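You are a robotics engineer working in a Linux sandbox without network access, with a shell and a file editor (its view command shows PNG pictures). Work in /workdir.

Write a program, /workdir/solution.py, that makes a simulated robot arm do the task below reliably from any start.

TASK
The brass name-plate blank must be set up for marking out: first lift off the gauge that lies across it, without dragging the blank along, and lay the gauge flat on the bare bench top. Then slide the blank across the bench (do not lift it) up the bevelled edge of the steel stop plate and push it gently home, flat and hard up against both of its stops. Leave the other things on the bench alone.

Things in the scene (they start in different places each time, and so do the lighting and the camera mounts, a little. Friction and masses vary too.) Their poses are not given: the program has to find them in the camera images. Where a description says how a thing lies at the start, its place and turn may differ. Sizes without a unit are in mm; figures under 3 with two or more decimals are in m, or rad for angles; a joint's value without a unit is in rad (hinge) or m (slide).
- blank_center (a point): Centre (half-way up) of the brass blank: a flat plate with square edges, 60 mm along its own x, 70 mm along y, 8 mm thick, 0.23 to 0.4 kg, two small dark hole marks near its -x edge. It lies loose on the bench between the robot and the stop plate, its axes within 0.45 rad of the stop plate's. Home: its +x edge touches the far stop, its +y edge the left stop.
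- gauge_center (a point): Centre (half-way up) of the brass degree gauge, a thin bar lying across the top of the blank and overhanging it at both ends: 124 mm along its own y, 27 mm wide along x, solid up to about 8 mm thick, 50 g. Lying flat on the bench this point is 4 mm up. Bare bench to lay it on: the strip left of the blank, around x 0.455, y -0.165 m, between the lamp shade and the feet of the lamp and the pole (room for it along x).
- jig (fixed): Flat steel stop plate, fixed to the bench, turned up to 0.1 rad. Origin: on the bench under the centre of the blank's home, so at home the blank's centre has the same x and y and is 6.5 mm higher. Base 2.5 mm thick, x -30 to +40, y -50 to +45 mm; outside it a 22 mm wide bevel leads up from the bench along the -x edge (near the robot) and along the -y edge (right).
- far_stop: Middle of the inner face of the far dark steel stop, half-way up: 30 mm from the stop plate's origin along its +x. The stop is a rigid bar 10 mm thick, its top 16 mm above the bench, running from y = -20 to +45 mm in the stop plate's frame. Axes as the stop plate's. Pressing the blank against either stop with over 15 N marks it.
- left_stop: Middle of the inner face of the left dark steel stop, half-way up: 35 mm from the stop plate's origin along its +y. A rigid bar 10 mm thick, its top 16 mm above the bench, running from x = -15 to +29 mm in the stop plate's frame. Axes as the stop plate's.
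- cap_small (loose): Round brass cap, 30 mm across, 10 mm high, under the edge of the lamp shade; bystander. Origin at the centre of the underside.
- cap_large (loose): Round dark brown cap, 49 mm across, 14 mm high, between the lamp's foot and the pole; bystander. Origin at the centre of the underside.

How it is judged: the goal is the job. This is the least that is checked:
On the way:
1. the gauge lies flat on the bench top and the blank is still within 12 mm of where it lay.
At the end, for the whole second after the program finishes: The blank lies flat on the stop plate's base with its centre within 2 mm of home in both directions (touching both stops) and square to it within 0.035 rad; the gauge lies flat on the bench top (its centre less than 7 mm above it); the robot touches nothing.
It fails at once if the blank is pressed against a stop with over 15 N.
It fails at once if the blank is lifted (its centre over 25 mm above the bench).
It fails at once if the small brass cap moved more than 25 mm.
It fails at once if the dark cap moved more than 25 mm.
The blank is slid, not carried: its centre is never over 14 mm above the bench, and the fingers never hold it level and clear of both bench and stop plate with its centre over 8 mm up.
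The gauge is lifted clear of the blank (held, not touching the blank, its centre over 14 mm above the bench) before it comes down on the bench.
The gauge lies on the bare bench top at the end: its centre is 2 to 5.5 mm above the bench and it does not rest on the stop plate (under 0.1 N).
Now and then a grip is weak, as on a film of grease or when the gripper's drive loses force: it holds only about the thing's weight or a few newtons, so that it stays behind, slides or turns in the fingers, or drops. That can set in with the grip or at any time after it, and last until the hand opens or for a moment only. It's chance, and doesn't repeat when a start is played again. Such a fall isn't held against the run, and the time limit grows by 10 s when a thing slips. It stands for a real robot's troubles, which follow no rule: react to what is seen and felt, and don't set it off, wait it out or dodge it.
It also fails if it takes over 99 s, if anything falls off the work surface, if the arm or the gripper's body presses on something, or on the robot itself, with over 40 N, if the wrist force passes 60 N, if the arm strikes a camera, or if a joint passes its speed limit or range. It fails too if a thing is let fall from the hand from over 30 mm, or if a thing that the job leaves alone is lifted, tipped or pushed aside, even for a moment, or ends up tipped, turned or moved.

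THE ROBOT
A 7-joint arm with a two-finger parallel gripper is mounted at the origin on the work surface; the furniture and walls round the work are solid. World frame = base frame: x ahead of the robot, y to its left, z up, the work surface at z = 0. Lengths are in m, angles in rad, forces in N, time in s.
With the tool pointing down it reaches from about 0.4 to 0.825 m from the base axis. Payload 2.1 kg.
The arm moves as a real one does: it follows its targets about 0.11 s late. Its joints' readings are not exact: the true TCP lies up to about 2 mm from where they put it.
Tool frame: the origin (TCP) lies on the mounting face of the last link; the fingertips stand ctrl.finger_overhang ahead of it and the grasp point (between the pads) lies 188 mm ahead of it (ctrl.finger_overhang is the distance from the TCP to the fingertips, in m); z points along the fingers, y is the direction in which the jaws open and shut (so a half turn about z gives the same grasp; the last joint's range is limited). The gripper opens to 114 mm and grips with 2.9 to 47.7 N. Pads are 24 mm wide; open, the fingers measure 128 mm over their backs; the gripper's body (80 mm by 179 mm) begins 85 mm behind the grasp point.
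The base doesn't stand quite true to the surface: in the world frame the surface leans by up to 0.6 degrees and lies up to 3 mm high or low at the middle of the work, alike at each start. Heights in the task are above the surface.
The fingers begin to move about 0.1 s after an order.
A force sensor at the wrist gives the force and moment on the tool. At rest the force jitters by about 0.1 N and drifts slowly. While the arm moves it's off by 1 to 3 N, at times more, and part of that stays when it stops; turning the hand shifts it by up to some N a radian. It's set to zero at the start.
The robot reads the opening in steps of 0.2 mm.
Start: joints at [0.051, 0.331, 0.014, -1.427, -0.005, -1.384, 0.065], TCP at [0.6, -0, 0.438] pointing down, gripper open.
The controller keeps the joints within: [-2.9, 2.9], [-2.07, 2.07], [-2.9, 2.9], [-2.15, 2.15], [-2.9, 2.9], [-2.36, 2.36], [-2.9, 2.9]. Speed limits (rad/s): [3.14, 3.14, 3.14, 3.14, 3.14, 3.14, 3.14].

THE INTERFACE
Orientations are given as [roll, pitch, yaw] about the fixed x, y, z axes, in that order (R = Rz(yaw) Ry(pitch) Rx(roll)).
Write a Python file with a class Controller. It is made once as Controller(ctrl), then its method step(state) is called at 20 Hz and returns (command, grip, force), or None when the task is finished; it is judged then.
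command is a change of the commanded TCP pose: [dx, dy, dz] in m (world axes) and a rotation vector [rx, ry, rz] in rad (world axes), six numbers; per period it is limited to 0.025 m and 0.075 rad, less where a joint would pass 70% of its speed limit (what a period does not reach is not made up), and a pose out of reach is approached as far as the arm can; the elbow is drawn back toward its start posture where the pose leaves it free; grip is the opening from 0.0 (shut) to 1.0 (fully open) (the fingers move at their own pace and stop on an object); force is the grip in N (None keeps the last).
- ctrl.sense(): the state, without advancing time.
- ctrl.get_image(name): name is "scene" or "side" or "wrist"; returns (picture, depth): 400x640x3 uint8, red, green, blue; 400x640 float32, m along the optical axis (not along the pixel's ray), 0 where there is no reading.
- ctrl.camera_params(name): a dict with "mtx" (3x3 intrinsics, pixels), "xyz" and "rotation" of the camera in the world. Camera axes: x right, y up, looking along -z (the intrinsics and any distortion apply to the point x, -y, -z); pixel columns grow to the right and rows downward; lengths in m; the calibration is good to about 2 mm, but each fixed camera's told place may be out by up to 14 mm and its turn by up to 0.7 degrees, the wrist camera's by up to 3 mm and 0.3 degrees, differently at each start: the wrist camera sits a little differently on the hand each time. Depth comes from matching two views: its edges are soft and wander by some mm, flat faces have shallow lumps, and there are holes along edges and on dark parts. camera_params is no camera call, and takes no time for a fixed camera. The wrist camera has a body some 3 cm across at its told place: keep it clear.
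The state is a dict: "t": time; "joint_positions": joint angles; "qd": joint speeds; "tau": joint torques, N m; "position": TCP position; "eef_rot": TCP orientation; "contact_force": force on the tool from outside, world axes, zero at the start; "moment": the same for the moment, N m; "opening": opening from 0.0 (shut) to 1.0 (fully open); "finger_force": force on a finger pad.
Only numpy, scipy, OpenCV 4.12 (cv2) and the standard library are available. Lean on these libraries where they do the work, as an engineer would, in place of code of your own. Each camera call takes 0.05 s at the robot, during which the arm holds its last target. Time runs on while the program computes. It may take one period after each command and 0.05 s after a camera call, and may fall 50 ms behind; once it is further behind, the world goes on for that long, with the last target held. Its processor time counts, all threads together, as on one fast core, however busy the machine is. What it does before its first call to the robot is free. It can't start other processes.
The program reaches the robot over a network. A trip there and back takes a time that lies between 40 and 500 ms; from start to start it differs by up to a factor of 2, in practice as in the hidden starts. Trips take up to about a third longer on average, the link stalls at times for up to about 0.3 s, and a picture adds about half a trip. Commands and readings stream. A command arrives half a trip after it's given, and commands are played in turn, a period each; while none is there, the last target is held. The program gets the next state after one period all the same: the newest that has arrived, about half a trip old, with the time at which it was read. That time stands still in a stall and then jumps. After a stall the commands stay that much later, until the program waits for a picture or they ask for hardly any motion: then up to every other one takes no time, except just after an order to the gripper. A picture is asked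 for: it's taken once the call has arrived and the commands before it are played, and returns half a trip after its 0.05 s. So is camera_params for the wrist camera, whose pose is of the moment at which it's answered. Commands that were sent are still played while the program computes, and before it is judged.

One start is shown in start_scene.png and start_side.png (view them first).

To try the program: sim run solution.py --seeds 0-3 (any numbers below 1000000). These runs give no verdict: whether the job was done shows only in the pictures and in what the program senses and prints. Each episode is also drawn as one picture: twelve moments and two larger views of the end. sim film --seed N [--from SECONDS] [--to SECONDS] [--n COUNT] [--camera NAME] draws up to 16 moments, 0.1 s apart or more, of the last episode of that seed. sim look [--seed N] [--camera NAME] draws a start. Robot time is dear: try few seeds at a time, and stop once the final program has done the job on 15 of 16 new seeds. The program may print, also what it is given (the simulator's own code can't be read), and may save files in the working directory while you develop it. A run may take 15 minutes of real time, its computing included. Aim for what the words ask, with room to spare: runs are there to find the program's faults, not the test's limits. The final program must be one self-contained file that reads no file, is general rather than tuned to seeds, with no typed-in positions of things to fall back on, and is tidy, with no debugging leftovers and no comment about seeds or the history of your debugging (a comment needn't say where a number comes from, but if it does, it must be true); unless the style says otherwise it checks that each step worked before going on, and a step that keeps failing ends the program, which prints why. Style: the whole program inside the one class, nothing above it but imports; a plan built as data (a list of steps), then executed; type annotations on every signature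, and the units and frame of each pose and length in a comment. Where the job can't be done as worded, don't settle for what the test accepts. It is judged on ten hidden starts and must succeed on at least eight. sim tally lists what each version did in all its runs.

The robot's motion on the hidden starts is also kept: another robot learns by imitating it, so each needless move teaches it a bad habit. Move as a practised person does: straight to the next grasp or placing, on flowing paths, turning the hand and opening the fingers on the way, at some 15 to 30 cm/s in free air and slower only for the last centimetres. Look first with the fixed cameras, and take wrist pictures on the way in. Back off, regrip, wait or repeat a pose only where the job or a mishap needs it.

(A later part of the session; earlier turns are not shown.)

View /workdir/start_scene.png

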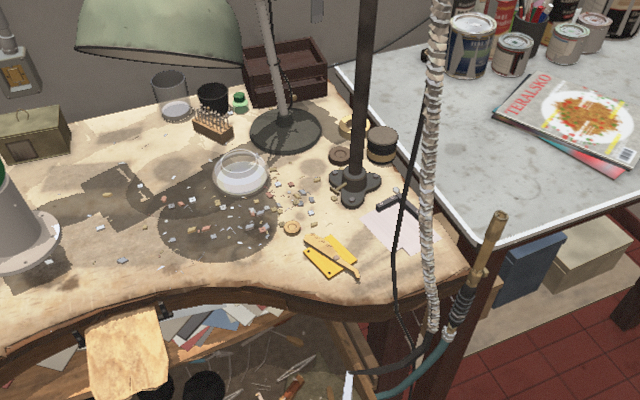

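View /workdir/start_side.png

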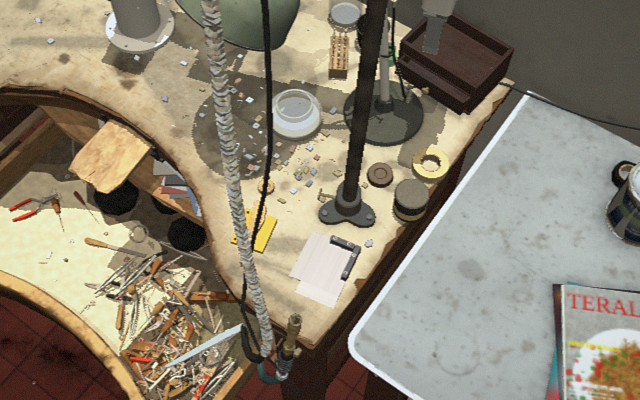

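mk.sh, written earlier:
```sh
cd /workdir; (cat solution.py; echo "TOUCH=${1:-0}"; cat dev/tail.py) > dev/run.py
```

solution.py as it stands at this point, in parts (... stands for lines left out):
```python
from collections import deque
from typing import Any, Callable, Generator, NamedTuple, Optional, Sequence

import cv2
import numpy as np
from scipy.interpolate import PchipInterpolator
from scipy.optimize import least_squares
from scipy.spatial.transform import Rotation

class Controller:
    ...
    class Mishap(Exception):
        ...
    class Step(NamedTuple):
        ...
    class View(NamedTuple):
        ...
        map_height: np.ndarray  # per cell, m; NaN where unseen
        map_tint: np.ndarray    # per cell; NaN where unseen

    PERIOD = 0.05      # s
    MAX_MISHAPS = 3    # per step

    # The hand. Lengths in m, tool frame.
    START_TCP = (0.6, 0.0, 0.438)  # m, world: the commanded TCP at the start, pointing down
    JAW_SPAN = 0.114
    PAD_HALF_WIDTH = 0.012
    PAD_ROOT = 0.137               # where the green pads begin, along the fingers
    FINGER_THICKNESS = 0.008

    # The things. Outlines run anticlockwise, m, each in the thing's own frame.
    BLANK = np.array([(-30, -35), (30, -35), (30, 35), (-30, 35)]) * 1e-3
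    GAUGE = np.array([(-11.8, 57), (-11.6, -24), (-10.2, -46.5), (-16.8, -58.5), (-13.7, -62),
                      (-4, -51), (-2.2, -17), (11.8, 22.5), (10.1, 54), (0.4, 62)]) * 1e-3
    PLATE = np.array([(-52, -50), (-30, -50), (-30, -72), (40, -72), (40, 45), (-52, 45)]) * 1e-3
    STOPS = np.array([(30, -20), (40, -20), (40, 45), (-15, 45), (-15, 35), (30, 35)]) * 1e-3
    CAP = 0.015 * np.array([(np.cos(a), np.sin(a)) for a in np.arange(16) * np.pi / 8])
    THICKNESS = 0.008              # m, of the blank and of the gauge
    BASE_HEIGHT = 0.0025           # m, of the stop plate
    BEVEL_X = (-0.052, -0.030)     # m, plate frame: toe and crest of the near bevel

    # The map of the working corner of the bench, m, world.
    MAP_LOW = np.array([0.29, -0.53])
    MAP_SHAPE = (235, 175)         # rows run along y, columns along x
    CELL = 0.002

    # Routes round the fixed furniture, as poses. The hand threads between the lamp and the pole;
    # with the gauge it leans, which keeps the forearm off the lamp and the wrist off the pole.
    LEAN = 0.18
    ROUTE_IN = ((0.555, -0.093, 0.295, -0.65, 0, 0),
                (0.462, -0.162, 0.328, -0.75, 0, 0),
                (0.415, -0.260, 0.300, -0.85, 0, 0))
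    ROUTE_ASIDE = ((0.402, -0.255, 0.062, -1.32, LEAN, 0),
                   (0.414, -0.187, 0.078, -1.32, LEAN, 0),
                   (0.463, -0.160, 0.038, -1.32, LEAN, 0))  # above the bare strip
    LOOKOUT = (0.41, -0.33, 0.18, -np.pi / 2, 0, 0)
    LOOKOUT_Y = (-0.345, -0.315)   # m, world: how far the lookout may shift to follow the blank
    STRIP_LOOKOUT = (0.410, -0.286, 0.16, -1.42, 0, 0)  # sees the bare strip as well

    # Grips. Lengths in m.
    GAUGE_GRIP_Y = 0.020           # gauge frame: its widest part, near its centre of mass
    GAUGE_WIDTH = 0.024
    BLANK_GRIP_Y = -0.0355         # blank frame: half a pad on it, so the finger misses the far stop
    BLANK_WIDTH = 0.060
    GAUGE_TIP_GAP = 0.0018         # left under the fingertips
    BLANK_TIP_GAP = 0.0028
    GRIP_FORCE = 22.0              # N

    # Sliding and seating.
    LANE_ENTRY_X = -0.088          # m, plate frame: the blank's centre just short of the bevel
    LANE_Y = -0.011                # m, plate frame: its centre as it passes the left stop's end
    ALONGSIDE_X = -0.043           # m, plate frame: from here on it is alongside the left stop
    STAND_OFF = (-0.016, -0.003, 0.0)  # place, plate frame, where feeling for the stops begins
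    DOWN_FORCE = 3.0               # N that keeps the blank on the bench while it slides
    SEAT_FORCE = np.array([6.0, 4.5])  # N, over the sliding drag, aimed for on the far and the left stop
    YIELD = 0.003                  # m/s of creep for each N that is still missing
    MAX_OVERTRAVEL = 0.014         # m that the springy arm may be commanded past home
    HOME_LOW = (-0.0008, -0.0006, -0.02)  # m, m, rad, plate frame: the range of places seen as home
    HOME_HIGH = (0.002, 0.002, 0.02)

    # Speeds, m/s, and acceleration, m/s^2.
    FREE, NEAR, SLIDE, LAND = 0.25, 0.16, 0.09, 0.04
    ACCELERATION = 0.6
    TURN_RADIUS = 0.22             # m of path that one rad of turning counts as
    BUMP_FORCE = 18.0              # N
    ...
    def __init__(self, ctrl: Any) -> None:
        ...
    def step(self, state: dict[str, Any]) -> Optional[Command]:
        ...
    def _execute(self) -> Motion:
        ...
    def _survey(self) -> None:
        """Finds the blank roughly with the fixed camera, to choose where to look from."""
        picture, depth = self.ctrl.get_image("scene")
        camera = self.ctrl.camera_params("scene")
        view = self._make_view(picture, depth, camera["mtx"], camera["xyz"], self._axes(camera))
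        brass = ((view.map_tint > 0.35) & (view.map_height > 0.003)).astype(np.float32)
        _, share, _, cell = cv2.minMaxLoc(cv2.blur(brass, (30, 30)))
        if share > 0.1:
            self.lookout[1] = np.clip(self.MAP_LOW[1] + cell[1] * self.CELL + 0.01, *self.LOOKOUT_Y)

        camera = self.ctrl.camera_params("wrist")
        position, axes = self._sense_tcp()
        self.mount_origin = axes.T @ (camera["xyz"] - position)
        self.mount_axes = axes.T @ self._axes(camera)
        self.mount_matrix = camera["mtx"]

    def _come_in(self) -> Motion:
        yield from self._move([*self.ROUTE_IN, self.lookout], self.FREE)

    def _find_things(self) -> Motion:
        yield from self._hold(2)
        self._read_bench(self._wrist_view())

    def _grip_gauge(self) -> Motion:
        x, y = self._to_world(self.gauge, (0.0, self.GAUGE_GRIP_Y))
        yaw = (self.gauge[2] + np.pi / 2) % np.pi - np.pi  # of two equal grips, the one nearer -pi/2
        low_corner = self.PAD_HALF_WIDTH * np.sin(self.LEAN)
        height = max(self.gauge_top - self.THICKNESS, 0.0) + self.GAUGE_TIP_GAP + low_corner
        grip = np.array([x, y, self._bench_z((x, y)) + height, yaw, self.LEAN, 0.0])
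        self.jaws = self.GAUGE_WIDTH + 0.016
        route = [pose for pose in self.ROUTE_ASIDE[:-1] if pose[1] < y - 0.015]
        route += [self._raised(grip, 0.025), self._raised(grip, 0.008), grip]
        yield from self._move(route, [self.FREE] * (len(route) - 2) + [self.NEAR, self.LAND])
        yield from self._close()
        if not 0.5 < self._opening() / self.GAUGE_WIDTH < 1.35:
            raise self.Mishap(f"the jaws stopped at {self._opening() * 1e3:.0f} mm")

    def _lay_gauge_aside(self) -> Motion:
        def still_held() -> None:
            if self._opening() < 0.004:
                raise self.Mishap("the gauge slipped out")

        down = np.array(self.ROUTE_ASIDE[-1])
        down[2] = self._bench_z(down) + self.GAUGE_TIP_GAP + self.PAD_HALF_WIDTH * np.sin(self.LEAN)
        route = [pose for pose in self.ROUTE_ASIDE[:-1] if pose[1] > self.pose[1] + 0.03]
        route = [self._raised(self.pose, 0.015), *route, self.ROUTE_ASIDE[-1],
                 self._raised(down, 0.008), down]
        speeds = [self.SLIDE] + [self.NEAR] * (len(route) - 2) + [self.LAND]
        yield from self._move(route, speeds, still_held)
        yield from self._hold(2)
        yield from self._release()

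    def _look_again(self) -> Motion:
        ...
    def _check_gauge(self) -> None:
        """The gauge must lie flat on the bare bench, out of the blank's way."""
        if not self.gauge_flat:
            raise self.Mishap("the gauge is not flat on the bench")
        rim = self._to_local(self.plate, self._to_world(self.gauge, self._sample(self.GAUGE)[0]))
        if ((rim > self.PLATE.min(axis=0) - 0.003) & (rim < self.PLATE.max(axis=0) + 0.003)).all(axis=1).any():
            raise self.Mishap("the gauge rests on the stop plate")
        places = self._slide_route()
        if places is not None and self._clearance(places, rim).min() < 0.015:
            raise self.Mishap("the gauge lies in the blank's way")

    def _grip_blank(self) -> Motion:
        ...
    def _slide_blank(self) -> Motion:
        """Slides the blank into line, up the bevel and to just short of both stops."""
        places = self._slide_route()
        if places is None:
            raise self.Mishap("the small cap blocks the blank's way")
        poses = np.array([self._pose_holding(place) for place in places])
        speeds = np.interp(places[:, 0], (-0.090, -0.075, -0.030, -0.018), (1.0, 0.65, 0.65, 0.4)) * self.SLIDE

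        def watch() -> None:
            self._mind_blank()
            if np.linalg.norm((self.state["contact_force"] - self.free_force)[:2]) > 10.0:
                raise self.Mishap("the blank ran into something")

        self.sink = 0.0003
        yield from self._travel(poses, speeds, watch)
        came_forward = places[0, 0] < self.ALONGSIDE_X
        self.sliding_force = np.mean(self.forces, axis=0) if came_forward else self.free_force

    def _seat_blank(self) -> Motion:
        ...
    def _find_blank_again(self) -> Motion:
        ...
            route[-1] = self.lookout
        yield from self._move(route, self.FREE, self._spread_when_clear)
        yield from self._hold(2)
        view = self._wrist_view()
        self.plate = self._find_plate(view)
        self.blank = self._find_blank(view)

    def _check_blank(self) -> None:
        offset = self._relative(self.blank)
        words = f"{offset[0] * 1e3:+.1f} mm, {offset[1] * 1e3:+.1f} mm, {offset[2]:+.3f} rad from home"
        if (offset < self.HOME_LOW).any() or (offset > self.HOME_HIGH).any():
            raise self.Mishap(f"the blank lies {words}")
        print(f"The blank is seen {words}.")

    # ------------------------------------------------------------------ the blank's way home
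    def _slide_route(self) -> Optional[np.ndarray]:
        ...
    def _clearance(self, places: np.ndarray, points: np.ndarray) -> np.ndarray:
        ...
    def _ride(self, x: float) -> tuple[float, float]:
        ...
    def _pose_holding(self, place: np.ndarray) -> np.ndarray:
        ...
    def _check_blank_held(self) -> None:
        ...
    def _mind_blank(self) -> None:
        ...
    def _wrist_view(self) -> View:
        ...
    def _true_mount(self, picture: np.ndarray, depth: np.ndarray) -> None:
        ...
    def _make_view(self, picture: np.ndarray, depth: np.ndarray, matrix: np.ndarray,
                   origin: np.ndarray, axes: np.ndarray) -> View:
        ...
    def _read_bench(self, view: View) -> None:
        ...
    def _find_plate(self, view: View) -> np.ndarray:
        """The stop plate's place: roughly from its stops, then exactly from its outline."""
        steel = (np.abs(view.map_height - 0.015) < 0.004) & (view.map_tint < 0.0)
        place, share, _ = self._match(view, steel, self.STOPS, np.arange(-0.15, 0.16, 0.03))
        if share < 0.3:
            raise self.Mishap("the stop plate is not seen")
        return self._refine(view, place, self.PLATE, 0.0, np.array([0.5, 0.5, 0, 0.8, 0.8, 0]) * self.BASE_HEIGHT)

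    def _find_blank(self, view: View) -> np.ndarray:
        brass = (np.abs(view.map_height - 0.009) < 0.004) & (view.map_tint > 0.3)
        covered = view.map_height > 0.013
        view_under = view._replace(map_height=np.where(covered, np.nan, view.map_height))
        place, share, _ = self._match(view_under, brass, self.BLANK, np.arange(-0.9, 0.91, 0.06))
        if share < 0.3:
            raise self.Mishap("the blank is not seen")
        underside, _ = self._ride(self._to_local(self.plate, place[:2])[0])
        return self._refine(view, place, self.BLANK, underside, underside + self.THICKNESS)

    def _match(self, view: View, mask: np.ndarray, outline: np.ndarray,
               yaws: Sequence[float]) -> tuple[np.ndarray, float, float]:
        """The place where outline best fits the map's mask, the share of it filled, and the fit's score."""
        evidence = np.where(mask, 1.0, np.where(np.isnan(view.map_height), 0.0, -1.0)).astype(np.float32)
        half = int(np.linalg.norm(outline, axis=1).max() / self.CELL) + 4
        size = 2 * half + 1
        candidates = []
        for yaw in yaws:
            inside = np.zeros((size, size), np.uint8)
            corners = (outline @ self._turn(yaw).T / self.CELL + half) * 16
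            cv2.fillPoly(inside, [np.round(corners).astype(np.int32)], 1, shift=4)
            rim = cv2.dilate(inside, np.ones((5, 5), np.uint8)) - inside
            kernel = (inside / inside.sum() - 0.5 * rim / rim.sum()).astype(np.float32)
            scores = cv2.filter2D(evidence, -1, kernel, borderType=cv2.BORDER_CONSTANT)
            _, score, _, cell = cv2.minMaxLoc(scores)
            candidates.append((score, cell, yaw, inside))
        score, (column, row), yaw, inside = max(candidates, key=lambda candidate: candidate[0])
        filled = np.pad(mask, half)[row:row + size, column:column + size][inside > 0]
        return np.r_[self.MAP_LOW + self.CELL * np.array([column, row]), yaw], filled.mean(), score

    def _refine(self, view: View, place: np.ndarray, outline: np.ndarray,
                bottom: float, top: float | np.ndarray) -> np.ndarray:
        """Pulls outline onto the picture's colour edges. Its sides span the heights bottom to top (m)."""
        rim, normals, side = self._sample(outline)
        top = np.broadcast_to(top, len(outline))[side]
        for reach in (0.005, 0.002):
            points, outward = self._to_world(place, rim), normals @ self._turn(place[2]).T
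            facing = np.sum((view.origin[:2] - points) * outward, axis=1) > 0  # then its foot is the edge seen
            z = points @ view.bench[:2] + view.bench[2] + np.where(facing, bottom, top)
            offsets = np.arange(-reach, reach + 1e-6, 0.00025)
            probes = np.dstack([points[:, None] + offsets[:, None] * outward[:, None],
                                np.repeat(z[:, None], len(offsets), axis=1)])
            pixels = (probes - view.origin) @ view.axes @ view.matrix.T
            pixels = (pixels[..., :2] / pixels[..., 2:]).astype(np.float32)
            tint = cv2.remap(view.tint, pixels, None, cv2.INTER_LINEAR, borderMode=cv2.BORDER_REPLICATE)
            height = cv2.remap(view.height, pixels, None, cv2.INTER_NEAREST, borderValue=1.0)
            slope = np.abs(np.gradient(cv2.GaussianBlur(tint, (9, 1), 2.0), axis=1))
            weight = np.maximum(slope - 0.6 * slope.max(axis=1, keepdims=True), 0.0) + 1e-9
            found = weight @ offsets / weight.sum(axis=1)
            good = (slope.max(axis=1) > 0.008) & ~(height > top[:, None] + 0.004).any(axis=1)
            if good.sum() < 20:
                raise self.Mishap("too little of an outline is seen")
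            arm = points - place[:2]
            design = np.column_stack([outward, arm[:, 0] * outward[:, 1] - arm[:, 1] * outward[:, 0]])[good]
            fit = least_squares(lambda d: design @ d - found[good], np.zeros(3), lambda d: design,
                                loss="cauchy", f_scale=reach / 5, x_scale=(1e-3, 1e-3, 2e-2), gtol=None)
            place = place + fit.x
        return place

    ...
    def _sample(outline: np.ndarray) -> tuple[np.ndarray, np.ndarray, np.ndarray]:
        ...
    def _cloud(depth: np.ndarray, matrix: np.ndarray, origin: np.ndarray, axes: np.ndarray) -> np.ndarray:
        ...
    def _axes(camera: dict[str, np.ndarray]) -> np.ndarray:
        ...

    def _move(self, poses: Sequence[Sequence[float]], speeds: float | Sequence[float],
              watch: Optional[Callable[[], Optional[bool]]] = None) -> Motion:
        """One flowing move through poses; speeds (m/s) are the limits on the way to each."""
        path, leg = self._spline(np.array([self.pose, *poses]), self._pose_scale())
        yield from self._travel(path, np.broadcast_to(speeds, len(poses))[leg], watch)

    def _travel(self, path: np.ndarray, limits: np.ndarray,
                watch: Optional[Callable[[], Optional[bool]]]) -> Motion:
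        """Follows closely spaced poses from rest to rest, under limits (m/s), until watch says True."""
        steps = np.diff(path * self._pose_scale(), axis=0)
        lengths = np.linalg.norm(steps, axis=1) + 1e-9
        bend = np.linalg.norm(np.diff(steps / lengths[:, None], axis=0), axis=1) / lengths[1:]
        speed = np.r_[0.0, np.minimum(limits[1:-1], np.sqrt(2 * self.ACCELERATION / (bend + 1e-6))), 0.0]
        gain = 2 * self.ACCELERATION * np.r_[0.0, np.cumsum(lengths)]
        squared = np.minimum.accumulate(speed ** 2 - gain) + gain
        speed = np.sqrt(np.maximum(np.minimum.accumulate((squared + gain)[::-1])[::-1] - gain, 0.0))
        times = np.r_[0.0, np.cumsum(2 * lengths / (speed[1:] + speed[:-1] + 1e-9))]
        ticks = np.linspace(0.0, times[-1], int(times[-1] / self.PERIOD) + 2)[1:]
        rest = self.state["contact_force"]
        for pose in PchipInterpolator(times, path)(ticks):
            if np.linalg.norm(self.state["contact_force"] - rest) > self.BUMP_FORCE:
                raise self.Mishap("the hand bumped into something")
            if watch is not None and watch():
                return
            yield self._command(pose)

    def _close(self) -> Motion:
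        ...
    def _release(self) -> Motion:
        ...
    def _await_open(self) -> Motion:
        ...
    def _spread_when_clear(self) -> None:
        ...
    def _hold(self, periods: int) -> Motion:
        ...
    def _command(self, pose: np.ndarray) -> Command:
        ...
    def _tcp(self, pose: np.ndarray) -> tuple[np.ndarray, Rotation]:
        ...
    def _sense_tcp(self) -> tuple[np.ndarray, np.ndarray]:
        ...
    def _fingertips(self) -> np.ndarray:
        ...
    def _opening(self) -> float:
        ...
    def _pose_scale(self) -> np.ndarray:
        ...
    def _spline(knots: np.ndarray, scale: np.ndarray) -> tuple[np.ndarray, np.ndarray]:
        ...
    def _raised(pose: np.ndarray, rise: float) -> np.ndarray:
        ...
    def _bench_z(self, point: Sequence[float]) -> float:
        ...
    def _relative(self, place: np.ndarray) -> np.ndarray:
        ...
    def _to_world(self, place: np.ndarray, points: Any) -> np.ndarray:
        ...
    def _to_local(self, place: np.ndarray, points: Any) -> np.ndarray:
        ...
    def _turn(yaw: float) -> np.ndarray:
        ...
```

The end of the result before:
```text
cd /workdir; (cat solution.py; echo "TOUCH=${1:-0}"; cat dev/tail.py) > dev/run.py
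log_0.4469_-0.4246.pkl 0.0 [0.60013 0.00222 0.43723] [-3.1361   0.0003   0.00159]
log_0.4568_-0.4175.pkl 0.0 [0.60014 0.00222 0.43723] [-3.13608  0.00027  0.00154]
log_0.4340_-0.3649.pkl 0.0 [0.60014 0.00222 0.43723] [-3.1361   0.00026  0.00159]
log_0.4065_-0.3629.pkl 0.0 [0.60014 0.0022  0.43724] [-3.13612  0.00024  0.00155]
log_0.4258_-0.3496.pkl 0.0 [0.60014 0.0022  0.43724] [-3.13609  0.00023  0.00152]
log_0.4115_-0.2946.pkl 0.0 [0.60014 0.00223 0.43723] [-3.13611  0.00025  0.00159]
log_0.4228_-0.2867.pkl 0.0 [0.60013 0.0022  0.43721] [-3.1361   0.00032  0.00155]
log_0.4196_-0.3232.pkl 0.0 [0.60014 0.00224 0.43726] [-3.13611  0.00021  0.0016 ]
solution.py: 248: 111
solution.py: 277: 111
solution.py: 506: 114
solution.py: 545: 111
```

```bash
cd /workdir && cp solution.py dev/sol_v16.py && python - <<'E'
s=open('solution.py').read()
def rep(a,b):
    global s
    assert s.count(a)==1,(a,s.count(a))
    s=s.replace(a,b)
rep("from collections import deque\n","from collections import deque\nfrom operator import itemgetter\n")
rep("""    START_TCP = (0.6, 0.0, 0.438)  # m, world: the commanded TCP at the start, pointing down
""","""    START_TCP = (0.6, 0.0, 0.438)  # m, world: the TCP as commanded at the start, pointing down
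""")
rep("""    # Routes round the fixed furniture, as poses. The hand threads between the lamp and the pole;
    # with the gauge it leans, which keeps the forearm off the lamp and the wrist off the pole.
    LEAN = 0.18
""","""    # Routes round the fixed furniture, as poses (m, rad, world). The hand threads between the lamp and
    # the pole; with the gauge it leans, which keeps the forearm off the lamp and the wrist off the pole.
    LEAN = 0.18                    # rad
""")
rep("""    LOOKOUT = (0.41, -0.33, 0.18, -np.pi / 2, 0, 0)
""","""    LOOKOUT = (0.41, -0.33, 0.18, -np.pi / 2, 0, 0)     # where the wrist camera overlooks the work
""")
rep("""    SEAT_FORCE = np.array([6.0, 4.5])  # N, over the sliding drag, aimed for on the far and the left stop
    YIELD = 0.003                  # m/s of creep for each N that is still missing
    MAX_OVERTRAVEL = 0.014         # m that the springy arm may be commanded past home
""","""    SEAT_FORCE = np.array([6.0, 4.5])  # N, over the sliding drag, aimed for on the far and the left stop
    YIELD = 0.003                  # m/s of creep for each N that is still missing
    MAX_OVERTRAVEL = (0.012, 0.009)    # m, plate frame: how far the springy arm may be sent past home
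""")
rep("""        rim = self._to_local(self.plate, self._to_world(self.gauge, self._sample(self.GAUGE)[0]))
        if ((rim > self.PLATE.min(axis=0) - 0.003) & (rim < self.PLATE.max(axis=0) + 0.003)).all(axis=1).any():
""","""        rim = self._to_local(self.plate, self._to_world(self.gauge, self._sample(self.GAUGE)[0]))
        low, high = self.PLATE.min(axis=0) - 0.003, self.PLATE.max(axis=0) + 0.003
        if ((rim > low) & (rim < high)).all(axis=1).any():
""")
rep("""        speeds = np.interp(places[:, 0], (-0.090, -0.075, -0.030, -0.018), (1.0, 0.65, 0.65, 0.4)) * self.SLIDE
""","""        pace = np.interp(places[:, 0], (-0.090, -0.075, -0.030, -0.018), (1.0, 0.65, 0.65, 0.4))
""")
rep("yield from self._travel(poses, speeds, watch)","yield from self._travel(poses, pace * self.SLIDE, watch)")
rep("""        return self._refine(view, place, self.PLATE, 0.0, np.array([0.5, 0.5, 0, 0.8, 0.8, 0]) * self.BASE_HEIGHT)
""","""        edge_heights = np.array([0.5, 0.5, 0.0, 0.8, 0.8, 0.0]) * self.BASE_HEIGHT  # m, side by side
        return self._refine(view, place, self.PLATE, 0.0, edge_heights)
""")
rep("""            facing = np.sum((view.origin[:2] - points) * outward, axis=1) > 0  # then its foot is the edge seen
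""","""            facing = np.sum((view.origin[:2] - points) * outward, axis=1) > 0  # such a side shows its foot
""")
rep("""            fit = least_squares(lambda d: design @ d - found[good], np.zeros(3), lambda d: design,
                                loss="cauchy", f_scale=reach / 5, x_scale=(1e-3, 1e-3, 2e-2), gtol=None)
            place = place + fit.x
        return place
""","""            place = place + self._fit_shift(design, found[good], reach / 5)
        return place

    @staticmethod
    def _fit_shift(design: np.ndarray, offsets: np.ndarray, tolerance: float) -> np.ndarray:
        \"\"\"The change of place that best explains offsets (m), discounting misfits over tolerance (m).\"\"\"
        def misfit(shift: np.ndarray) -> np.ndarray:
            return design @ shift - offsets

        def jacobian(_: np.ndarray) -> np.ndarray:
            return design

        return least_squares(misfit, np.zeros(3), jacobian, loss="cauchy", f_scale=tolerance,
                             x_scale=(1e-3, 1e-3, 2e-2), gtol=None).x
""")
rep("key=lambda candidate: candidate[0])","key=itemgetter(0))")
rep("""              watch: Optional[Callable[[], Optional[bool]]] = None) -> Motion:""","""              watch: Optional[Callable[[], None]] = None) -> Motion:""")
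rep("""    def _travel(self, path: np.ndarray, limits: np.ndarray,
                watch: Optional[Callable[[], Optional[bool]]]) -> Motion:
        \"\"\"Follows closely spaced poses from rest to rest, under limits (m/s), until watch says True.\"\"\"
""","""    def _travel(self, path: np.ndarray, limits: np.ndarray, watch: Optional[Callable[[], None]]) -> Motion:
        \"\"\"Follows closely spaced poses from rest to rest under limits (m/s), calling watch each period.\"\"\"
""")
rep("""            if watch is not None and watch():
                return
""","""            if watch is not None:
                watch()
""")
rep("""        \"\"\"Finds the blank roughly with the fixed camera, to choose where to look from.\"\"\"
""","""        \"\"\"Shifts the lookout toward the blank if the fixed camera shows it; notes the wrist camera's mount.\"\"\"
""")
rep("""    def _come_in(self) -> Motion:
""","""    def _come_in(self) -> Motion:
        \"\"\"Passes between the lamp and the pole to the lookout.\"\"\"
""")
rep("""    def _find_things(self) -> Motion:
""","""    def _find_things(self) -> Motion:
        \"\"\"Lets the arm settle and finds the things in a wrist picture.\"\"\"
""")
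rep("""    def _grip_gauge(self) -> Motion:
""","""    def _grip_gauge(self) -> Motion:
        \"\"\"Takes the gauge across its width, with the fingertips just above whatever it lies on.\"\"\"
""")
rep("""    def _lay_gauge_aside(self) -> Motion:
""","""    def _lay_gauge_aside(self) -> Motion:
        \"\"\"Lifts the gauge straight off the blank, carries it round the pole and lays it on the strip.\"\"\"
""")
rep("""    def _check_blank(self) -> None:
""","""    def _check_blank(self) -> None:
        \"\"\"The blank must be seen square in the corner of the stops.\"\"\"
""")
rep("""    def _find_blank(self, view: View) -> np.ndarray:
""","""    def _find_blank(self, view: View) -> np.ndarray:
        \"\"\"The blank's place; whatever the gauge covers of it counts as unseen.\"\"\"
""")
open('solution.py','w').write(s)
E
awk 'length>110{print FNR": "length}' solution.py; python -c "import solution"; grep -n lambda solution.py; cat dev/tail.py | head -60
```

```text
180: 111

import pickle, os, time
Base=Controller
class Spy:
    def __init__(s,c,pics): s.c=c; s.pics=pics; s.finger_overhang=c.finger_overhang
    def sense(s): return s.c.sense()
    def camera_params(s,n): return s.c.camera_params(n)
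    def get_image(s,n):
        r=s.c.get_image(n); s.pics.append([n,*r,s.c.sense()]); return r
class Controller(Base):
    def __init__(s,c):
        s.pics=[]; s.log=[]; s.name=''; s.notes=[]
        super().__init__(Spy(c,s.pics))
        if TOUCH==1: s.plan.append(s.Step('touch',s._touch,None))
        if TOUCH==2: s.plan[9:]=[s.Step('fuse',s._fuse,None)]
        s.fault=0
        def wrap(st):
            def f():
                s.name=st.name; s.notes.append((st.name,s.state['t'],s.blank,s.plate,s.gauge,s.cap)); return st.action()
            return st._replace(action=f)
        s.plan=[wrap(x) for x in s.plan]
    def _touch(s):
        x,y=s._to_world(s.plate,(-0.0,-0.0)); top=s._bench_z((x,y))+.0105
        s.jaws=.02; p=np.array([x,y-.02,top+.003,-1.57,0,0])
        yield from s._move([s._raised(p,.02),p],.1); yield from s._hold(8); f=s.state['contact_force'][2]
        while s.state['contact_force'][2]-f<6 and s.pose[2]>top-.004: yield s._command(s._raised(s.pose,-.0001))
        L=[(l[0]['position'][2]-.199-top,l[0]['contact_force'][2]-f) for l in s.log[-60:] if l[0]['contact_force'][2]-f>1.2 and l[0]['position'][2]-.199-top<.003]
        print('touch at %.2f mm'%(L[0][0]*1e3) if L else 'no touch')
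        yield from s._move([s._raised(s.pose,.02)],.1)
    def _fuse(s):
        for d in ((.014,-.003,0),(-.003,-.003,0)):
            yield from s._move([s._pose_holding(np.array(d))],.03); yield from s._hold(10)
        yield from s._release()
    def step(s,st):
        r=super().step(st)
        if r is not None and TOUCH>=3:
            hit={3:s.name=='lay gauge aside' and s.pose[1]>-.29,4:s.name=='lay gauge aside' and s.pose[1]>-.215,5:s.name=='lay gauge aside',6:s.name=='slide blank' and s._to_local(s.plate,s.pose[:2])[0]>-.105}[TOUCH]
            if (hit or s.fault) and s.fault<(10 if TOUCH>=5 else 6): s.fault+=1; r=(r[0],(.064 if TOUCH==6 else .03)/.114,r[2])
        s.log.append((st,s.pose.copy(),s.target[0],s.jaws,s.sink,s.name))
        if r is None:
            k='%.4f_%.4f'%tuple(s.notes[3][2][:2]) if len(s.notes)>3 else 'x'
            print('log',k,' '.join('%s@%.1f'%(n[0],n[1]) for n in s.notes))
            pickle.dump((s.log,s.pics,s.notes,dict(o=s.mount_origin,a=s.mount_axes,m=s.mount_matrix,b=s.bench)),open(f'/workdir/dev/log_{k}.pkl','wb'))
        return r
```

```bash
cd /workdir && python - <<'E'
s=open('solution.py').read()
s=s.replace("Shifts the lookout toward the blank if the fixed camera shows it; notes the wrist camera's mount.","Shifts the lookout toward the blank if the fixed camera shows it, and notes the wrist mount.")
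open('solution.py','w').write(s)
E
sim run solution.py --seeds 100-103
```

```text
seed 100: ran (20.15 s, 0.72 s of it while the program computed)
  peaks (forces smoothed over 0.04 s; joint_speed as a share of its limit): {'wrist_N': 12.12, 'joint_speed': 0.25}
  printed:
    The blank is seen +0.1 mm, +0.8 mm, -0.001 rad from home.
    Done: the gauge lies aside and the blank is home.
seed 101: ran (20.42 s, 0.64 s of it while the program computed)
  peaks (forces smoothed over 0.04 s; joint_speed as a share of its limit): {'wrist_N': 8.28, 'joint_speed': 0.26}
  printed:
    The blank is seen +0.5 mm, +1.0 mm, -0.003 rad from home.
    Done: the gauge lies aside and the blank is home.
seed 102: ran (19.9 s, 0.6 s of it while the program computed)
  peaks (forces smoothed over 0.04 s; joint_speed as a share of its limit): {'wrist_N': 9.03, 'joint_speed': 0.25}
  printed:
    The blank is seen +0.1 mm, +0.6 mm, -0.001 rad from home.
    Done: the gauge lies aside and the blank is home.
seed 103: ran (19.87 s, 0.62 s of it while the program computed)
  peaks (forces smoothed over 0.04 s; joint_speed as a share of its limit): {'wrist_N': 8.36, 'joint_speed': 0.25}
  printed:
    The blank is seen +0.3 mm, +0.7 mm, -0.002 rad from home.
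    Done: the gauge lies aside and the blank is home.
seed 100 drawn, picture: /workdir/pics/film_35_100.png
seed 101 drawn, picture: /workdir/pics/film_35_101.png
seed 102 drawn, picture: /workdir/pics/film_35_102.png
seed 103 drawn, picture: /workdir/pics/film_35_103.png
4 run
```

View /workdir/pics/film_35_100.png

View /workdir/pics/film_35_101.png

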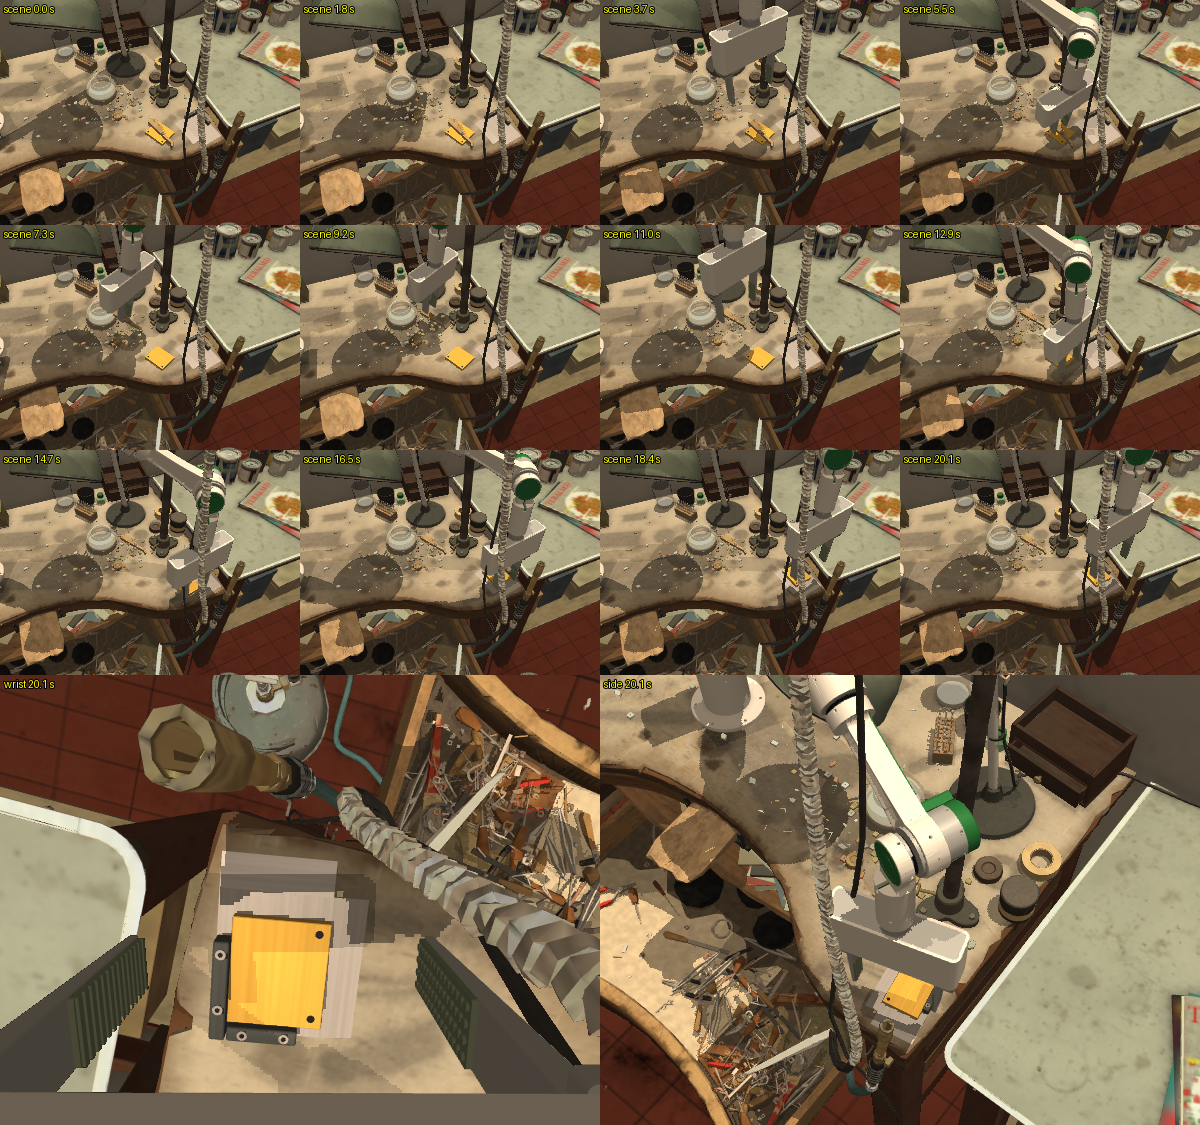

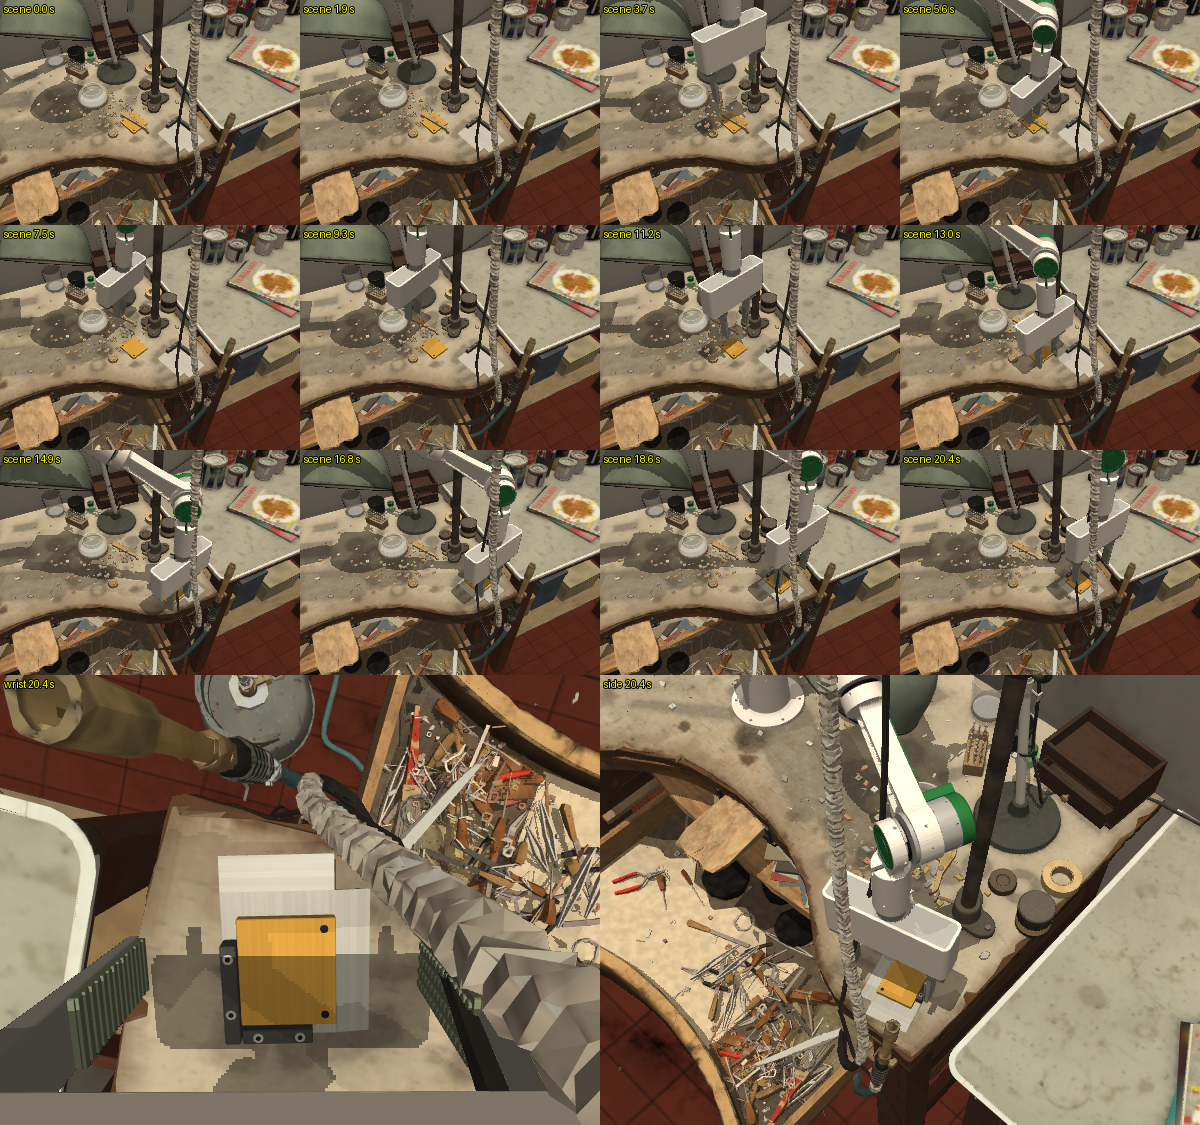

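```bash
cd /workdir && sim run solution.py --seeds 104-107 | grep -v drawn
```

```text
seed 104: ran (19.17 s, 0.57 s of it while the program computed)
  peaks (forces smoothed over 0.04 s; joint_speed as a share of its limit): {'wrist_N': 9.1, 'joint_speed': 0.33}
  printed:
    The blank is seen +0.3 mm, +0.5 mm, +0.000 rad from home.
    Done: the gauge lies aside and the blank is home.
seed 105: ran (19.68 s, 0.65 s of it while the program computed)
  peaks (forces smoothed over 0.04 s; joint_speed as a share of its limit): {'wrist_N': 11.46, 'joint_speed': 0.25}
  printed:
    The blank is seen +0.2 mm, +0.5 mm, +0.001 rad from home.
    Done: the gauge lies aside and the blank is home.
seed 106: ran (20.83 s, 0.58 s of it while the program computed)
  peaks (forces smoothed over 0.04 s; joint_speed as a share of its limit): {'wrist_N': 9.7, 'joint_speed': 0.26}
  printed:
    The blank is seen +0.2 mm, +0.5 mm, +0.001 rad from home.
    Done: the gauge lies aside and the blank is home.
seed 107: ran (40.79 s, 1.63 s of it while the program computed)
  peaks (forces smoothed over 0.04 s; joint_speed as a share of its limit): {'wrist_N': 14.04, 'joint_speed': 0.25}
  printed:
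    6.2 s, lay gauge aside: the gauge slipped out
    7.8 s, check gauge: the gauge is not flat on the bench
    10.4 s, lay gauge aside: the gauge slipped out
    12.0 s, check gauge: the gauge is not flat on the bench
    14.6 s, lay gauge aside: the gauge slipped out
    16.3 s, check gauge: the gauge is not flat on the bench
    25.8 s, grip blank: the blank is not square in the jaws (0 mm)
    27.7 s, check blank: the blank lies -89.1 mm, +37.6 mm, +0.451 rad from home
    30.3 s, grip blank: the blank is not square in the jaws (0 mm)
    32.3 s, check blank: the blank lies -89.1 mm, +37.5 mm, +0.446 rad from home
    34.9 s, grip blank: the blank is not square in the jaws (0 mm)
    36.8 s, check blank: the blank lies -89.2 mm, +37.5 mm, +0.445 rad from home
    39.4 s, grip blank: the blank is not square in the jaws (0 mm)
    Stopped: 'grip blank' cannot be done.
4 run
```

View /workdir/pics/film_36_107.png

```bash
cd /workdir && ls -t pics | head -5; cat dev/replay.py; cat dev/pics.py; cat dev/show.py
```

```text
The path /workdir/pics/film_36_107.png does not exist. Please provide a valid path.
```

```text
film_39_107.png
film_39_106.png
film_39_105.png
film_39_104.png
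film_35_103.png
from offline import *
np.set_printoptions(suppress=True,linewidth=220,precision=4)
class D(C):
    def _match(s,*a):
        r=super()._match(*a); s.m.append((round(float(r[1]),2),round(float(r[2]),2))); return r
for f in sorted(glob.glob('view_*.pkl')):
    pics=pickle.load(open(f,'rb'))[1];c=D(F(pics));c.m=[];c._survey();c._read_bench(c._wrist_view());r=c._slide_route()
    print(f,c.m,c.gauge_flat,'%.4f'%c.gauge_top,None if r is None else (len(r),c._clearance(r,c._to_local(c.plate,c._to_world(c.cap,c.CAP))).min().round(4)))
for f in sys.argv[1:] or sorted(glob.glob('log_*.pkl')):
    log,pics,notes,M=pickle.load(open(f,'rb'))
    for n,im,dp,st in pics[1:3]:
        c=D(type('x',(),{'finger_overhang':.199}));c.m=[];R=Rot.from_euler('xyz',st['eef_rot']).as_matrix();t=time.process_time()
        try: c._read_bench(c._make_view(im,dp,M['m'],st['position']+R@M['o'],R@M['a']))
        except c.Mishap as e: print(e)
        print(f,c.m,c.gauge_flat,'%.4f'%c.gauge_top,c.gauge,c.blank,c.cap,'%.2f s'%(time.process_time()-t))
from util import *
import sys
P=pickle.load(open(f'log_{sys.argv[1]}.pkl','rb'))[1]
I=[p[1][...,::-1] for p in P if p[0]=='wrist'][:6]
while len(I)%2:I.append(I[0]*0)
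cv2.imwrite('a.png',np.vstack([np.hstack(I[i:i+2]) for i in range(0,len(I),2)]))
from util import *
import sys,glob,os
np.set_printoptions(suppress=True,linewidth=220,precision=1)
f=f'log_{sys.argv[1]}.pkl';log=pickle.load(open(f,'rb'))[0]
k=int(sys.argv[2]);names=sys.argv[3:]
for st,pose,p,j,g,n in log[::k]:
    if not names or any(x in n for x in names):
        print('%.2f %-9s'%(st['t'],n[:9]),pose[:3]*1e3,'err',(st['position']-p)*1e3,'F',st['contact_force'],'op %.1f/%.0f ff %.1f'%(st['opening']*114,j*1e3,st['finger_force']),'q3 %.2f'%st['joint_positions'][2])
```

View /workdir/pics/film_39_107.png

```bash
cd /workdir && sh dev/mk.sh 0 && sim run dev/run.py --seeds 107 | grep -v drawn
```

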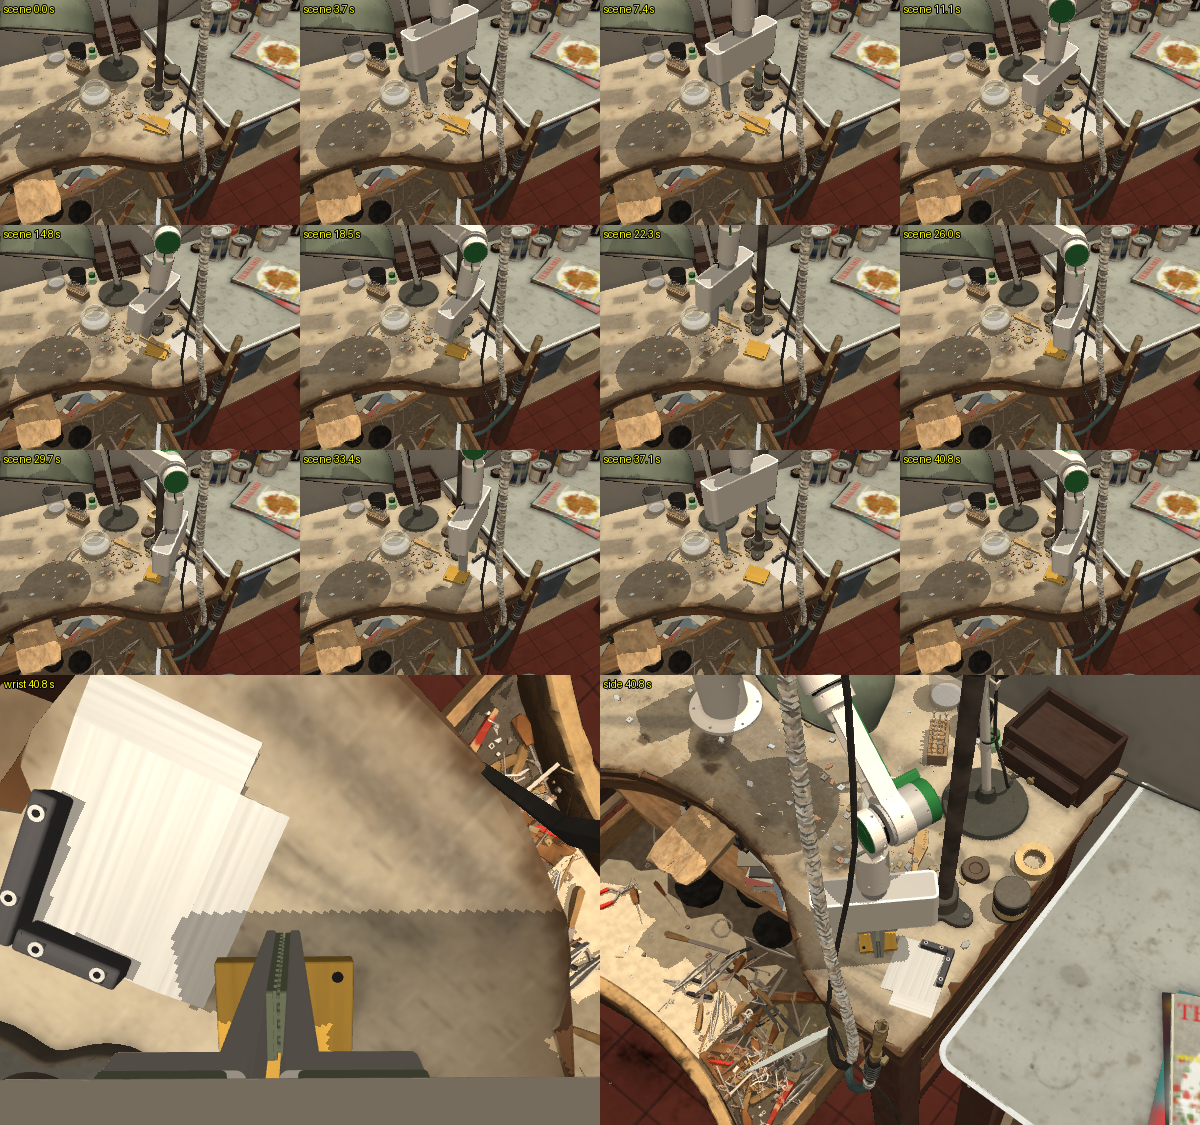

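```text
seed 107: ran (27.91 s, 0.78 s of it while the program computed)
  peaks (forces smoothed over 0.04 s; joint_speed as a share of its limit): {'wrist_N': 14.21, 'joint_speed': 0.25}
  printed:
    12.9 s, grip blank: the blank is not square in the jaws (0 mm)
    14.9 s, check blank: the blank lies -89.6 mm, +37.0 mm, +0.456 rad from home
    17.5 s, grip blank: the blank is not square in the jaws (0 mm)
    19.4 s, check blank: the blank lies -89.1 mm, +37.3 mm, +0.445 rad from home
    22.0 s, grip blank: the blank is not square in the jaws (0 mm)
    23.9 s, check blank: the blank lies -89.5 mm, +37.4 mm, +0.462 rad from home
    26.5 s, grip blank: the blank is not square in the jaws (0 mm)
    Stopped: 'grip blank' cannot be done.
    log 0.4585_-0.3356 survey@0.0 come in@0.2 find things@3.3 grip gauge@3.6 lay gauge aside@5.7 look again@8.3 check gauge@10.2 grip blank@10.2 find blank@12.9 check blank@14.9 grip blank@14.9 find blank@17.5 check blank@19.4 grip blank@19.4 find blank@22.0 check blank@23.9 grip blank@23.9
1 run
```

```bash
cd /workdir/dev && python show.py 0.4585_-0.3356 2 'grip blank' | head -30; python pics.py 0.4585_-0.3356; cat offline.py; python - <<'E'
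import pickle,glob,os,numpy as np
np.set_printoptions(precision=2,suppress=True)
for f in sorted(glob.glob('log_*.pkl'),key=os.path.getmtime):
    log,pics,notes,M=pickle.load(open(f,'rb'))
    print(f,M['o']*1e3,'bench z at .45,-.35: %.2f'%(M['b']@[.45,-.35,1]*1e3),M['b'][:2]*1e3)
E
```

```text
10.04 grip blan [ 410.4 -286.5  159.8] err [ 1.1 -0.8 -1.4] F [-1.3  0.6  0.4] op 113.9/72 ff 0.0 q3 -0.09
10.59 grip blan [ 413.1 -289.8  158.1] err [-3.1  3.7  1.4] F [-2.1  0.1 -0.2] op 114.1/72 ff 0.0 q3 -0.09
10.69 grip blan [ 418.6 -296.6  154.4] err [-8.6 10.5  5.1] F [-2.5  0.2  0. ] op 113.9/72 ff 0.0 q3 -0.09
10.79 grip blan [ 426.7 -306.5  148.2] err [-16.6  19.3  10.4] F [-2.3  0.7  0.2] op 104.5/72 ff 0.0 q3 -0.09
10.89 grip blan [ 437.1 -319.3  138.4] err [-22.9  27.   17.3] F [-1.4  0.2  0.9] op 91.5/72 ff 0.0 q3 -0.09
10.99 grip blan [ 447.6 -332.3  125.8] err [-26.4  31.5  25.1] F [-1.6  1.6  0.8] op 78.1/72 ff 0.0 q3 -0.08
11.09 grip blan [ 457.2 -344.2  110.6] err [-26.6  32.   32.2] F [-2.2  0.7 -0.1] op 72.7/72 ff 0.0 q3 -0.07
11.19 grip blan [ 465.6 -354.4   92.6] err [-24.4  29.4  38.8] F [-3.6 -0.8 -0.6] op 72.0/72 ff 0.0 q3 -0.06
11.29 grip blan [ 471.9 -362.3   71.7] err [-20.1  24.4  45.7] F [-2.2 -0.4 -1.4] op 72.0/72 ff 0.0 q3 -0.05
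11.39 grip blan [ 475.3 -366.4   49.9] err [-14.4  17.4  50.9] F [-1.4  0.3 -0.2] op 72.0/72 ff 0.0 q3 -0.03
11.49 grip blan [ 475.9 -367.2   32.6] err [-8.   8.9 48.7] F [-0.5  0.  -1.1] op 72.0/72 ff 0.0 q3 -0.02
11.59 grip blan [ 475.9 -367.2   20.7] err [-3.8  1.6 39.5] F [-1.3 -0.3  0.3] op 72.0/72 ff 0.0 q3 -0.01
11.69 grip blan [ 475.9 -367.2   14.5] err [-0.9 -1.5 27.7] F [-2.2 -1.  -0.3] op 72.0/72 ff 0.0 q3 -0.01
11.79 grip blan [ 475.9 -367.2   10.6] err [-0.4 -1.6 17.1] F [-0.9  0.4 -0.5] op 72.0/72 ff 0.0 q3 -0.01
11.89 grip blan [ 475.9 -367.2    6.9] err [-0.3 -1.1 11.4] F [-1.6 -0.2 -0.3] op 72.0/72 ff 0.0 q3 -0.01
11.99 grip blan [ 475.9 -367.2    6.1] err [-0.1 -0.8  6.9] F [-2.3 -0.2 -0.2] op 72.0/0 ff 0.0 q3 -0.01
12.09 grip blan [ 475.9 -367.2    6.1] err [-0.  -0.6  2.7] F [-2.  -0.1 -0.3] op 72.0/0 ff 0.0 q3 -0.01
12.19 grip blan [ 475.9 -367.2    6.1] err [-0.1 -0.3  0.3] F [-1.6  0.2 -0.2] op 71.8/0 ff 0.0 q3 -0.01
12.29 grip blan [ 475.9 -367.2    6.1] err [-0.1 -0.3 -0.1] F [-1.5  0.1 -0.2] op 62.7/0 ff 0.0 q3 -0.01
12.39 grip blan [ 475.9 -367.2    6.1] err [ 0.6 -0.1  1.4] F [-1.9  0.2 14.7] op 50.1/0 ff 7.2 q3 -0.01
12.49 grip blan [ 475.9 -367.2    6.1] err [2.4 0.9 1.5] F [-0.2  0.9 14.2] op 36.2/0 ff 7.1 q3 -0.01
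12.59 grip blan [ 475.9 -367.2    6.1] err [2.5 0.9 1.6] F [-0.6  1.1 13.7] op 22.8/0 ff 7.0 q3 -0.01
12.69 grip blan [ 475.9 -367.2    6.1] err [2.6 0.8 1.6] F [-0.6  0.7 14.1] op 9.1/0 ff 7.0 q3 -0.01
12.79 grip blan [ 475.9 -367.2    6.1] err [2.6 0.8 1.6] F [-0.5  0.7 14. ] op 1.3/0 ff 7.0 q3 -0.01
12.89 grip blan [ 475.9 -367.2    6.1] err [2.5 0.7 1.6] F [-0.7  0.4 13.8] op 0.4/0 ff 6.9 q3 -0.01
14.69 grip blan [ 410.4 -332.2  179.7] err [ 2.  -0.8 -0.7] F [-2.4  0.6 -0. ] op 113.9/72 ff 0.0 q3 -0.11
15.08 grip blan [ 413.  -333.6  177.6] err [-2.9  1.9  1.9] F [-2.3  0.9  0.1] op 114.1/72 ff 0.0 q3 -0.11
15.18 grip blan [ 418.2 -336.5  173.1] err [-8.1  4.6  6.4] F [-2.2  0.5  0. ] op 113.9/72 ff 0.0 q3 -0.11
15.28 grip blan [ 426.  -340.7  165.6] err [-15.1   8.3  13.3] F [-1.9  0.4  0.7] op 104.5/72 ff 0.0 q3 -0.10
15.38 grip blan [ 435.8 -346.   154.3] err [-21.5  11.9  20.4] F [-2.4  0.4  0.4] op 91.5/72 ff 0.0 q3 -0.09
import sys,glob,time;sys.path.insert(0,'/workdir')
from util import *
from solution import Controller as C
cv2.setNumThreads(1)
def draw(c,view,im,items):
    o=cv2.resize(im[...,::-1],None,fx=2,fy=2,interpolation=cv2.INTER_CUBIC)
    for pl,ol,h in items:
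        if pl is None: continue
        p=c._to_world(pl,ol);P=np.c_[p,p@view.bench[:2]+view.bench[2]+h];u=(P-view.origin)@view.axes@view.matrix.T;u=u[:,:2]/u[:,2:]*2+.5
        cv2.polylines(o,[(u*16).astype('i4')],True,(255,0,255),1,cv2.LINE_AA,4)
    return o
class F:
    finger_overhang=.199
    def __init__(s,pics): s.p=dict(zip(['scene','side','wrist'],pics))
    def get_image(s,n): return s.p[n][:2]
    def camera_params(s,n): return s.p[n][2]
    def sense(s): return s.p['wrist'][3]
if __name__=='__main__':
  I=[];np.set_printoptions(suppress=True,linewidth=200,precision=4)
  for f in sorted(glob.glob('view_*.pkl')):
    pics=pickle.load(open(f,'rb'))[1];c=C(F(pics));c.LOOKOUT_Y=(-1,1);t=time.process_time();c._survey();t1=time.process_time();m=c.mount_origin.copy()
    v=c._wrist_view();t2=time.process_time();c._read_bench(v);t3=time.process_time()
    print(f,'coarse y %.3f'%(c.lookout[1]-.01),'mount',(c.mount_origin-m)*1e3,'bench',v.bench[:2],'%.4f'%c._bench_z((.46,-.36)),'t %.2f %.2f %.2f'%(t1-t,t2-t1,t3-t2))
    r=c._slide_route()
    print('   blank',c.blank,'plate',c.plate,'gauge',c.gauge,'%.4f'%c.gauge_top,'cap',c.cap,'rel',c._relative(c.blank),None if r is None else len(r))
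    I.append(draw(c,v,pics[2][0],[(c.blank,c.BLANK,.008),(c.plate,c.PLATE,.001),(c.plate,c.STOPS,.016),(c.gauge,c.GAUGE,.016),(c.cap,c.CAP,.01)])[:640,200:800])
  while len(I)%3:I.append(I[0]*0)
  cv2.imwrite('a.png',np.vstack([np.hstack(I[i:i+3]) for i in range(0,9,3)]))
log_0.4341_-0.3648.pkl [66.29  7.17 15.69] bench z at .45,-.35: 1.34 [-0.1   3.18]
log_0.4469_-0.4246.pkl [64.83  6.46 17.71] bench z at .45,-.35: 0.54 [-1.33  1.32]
log_0.4568_-0.4175.pkl [66.78  7.08 20.18] bench z at .45,-.35: 1.03 [0.65 2.36]
log_0.4340_-0.3649.pkl [66.29  7.17 16.5 ] bench z at .45,-.35: 0.52 [-0.37  2.99]
log_0.4065_-0.3629.pkl [67.49  6.41 20.42] bench z at .45,-.35: 0.43 [0.01 1.27]
log_0.4258_-0.3496.pkl [67.94  8.26 19.15] bench z at .45,-.35: 0.26 [-4.19  2.39]
log_0.4115_-0.2946.pkl [69.45  6.83 18.24] bench z at .45,-.35: -0.31 [-4.96  0.74]
log_0.4228_-0.2867.pkl [67.16  8.05 19.6 ] bench z at .45,-.35: 0.89 [-2.64  4.13]
log_0.4196_-0.3232.pkl [66.83  6.12 19.68] bench z at .45,-.35: 1.36 [-2.15 -2.59]
log_0.4585_-0.3356.pkl [66.79  6.46 17.74] bench z at .45,-.35: 1.75 [ 0.51 -1.27]
Exception ignored on flushing sys.stdout:
BrokenPipeError: [Errno 32] Broken pipe
```

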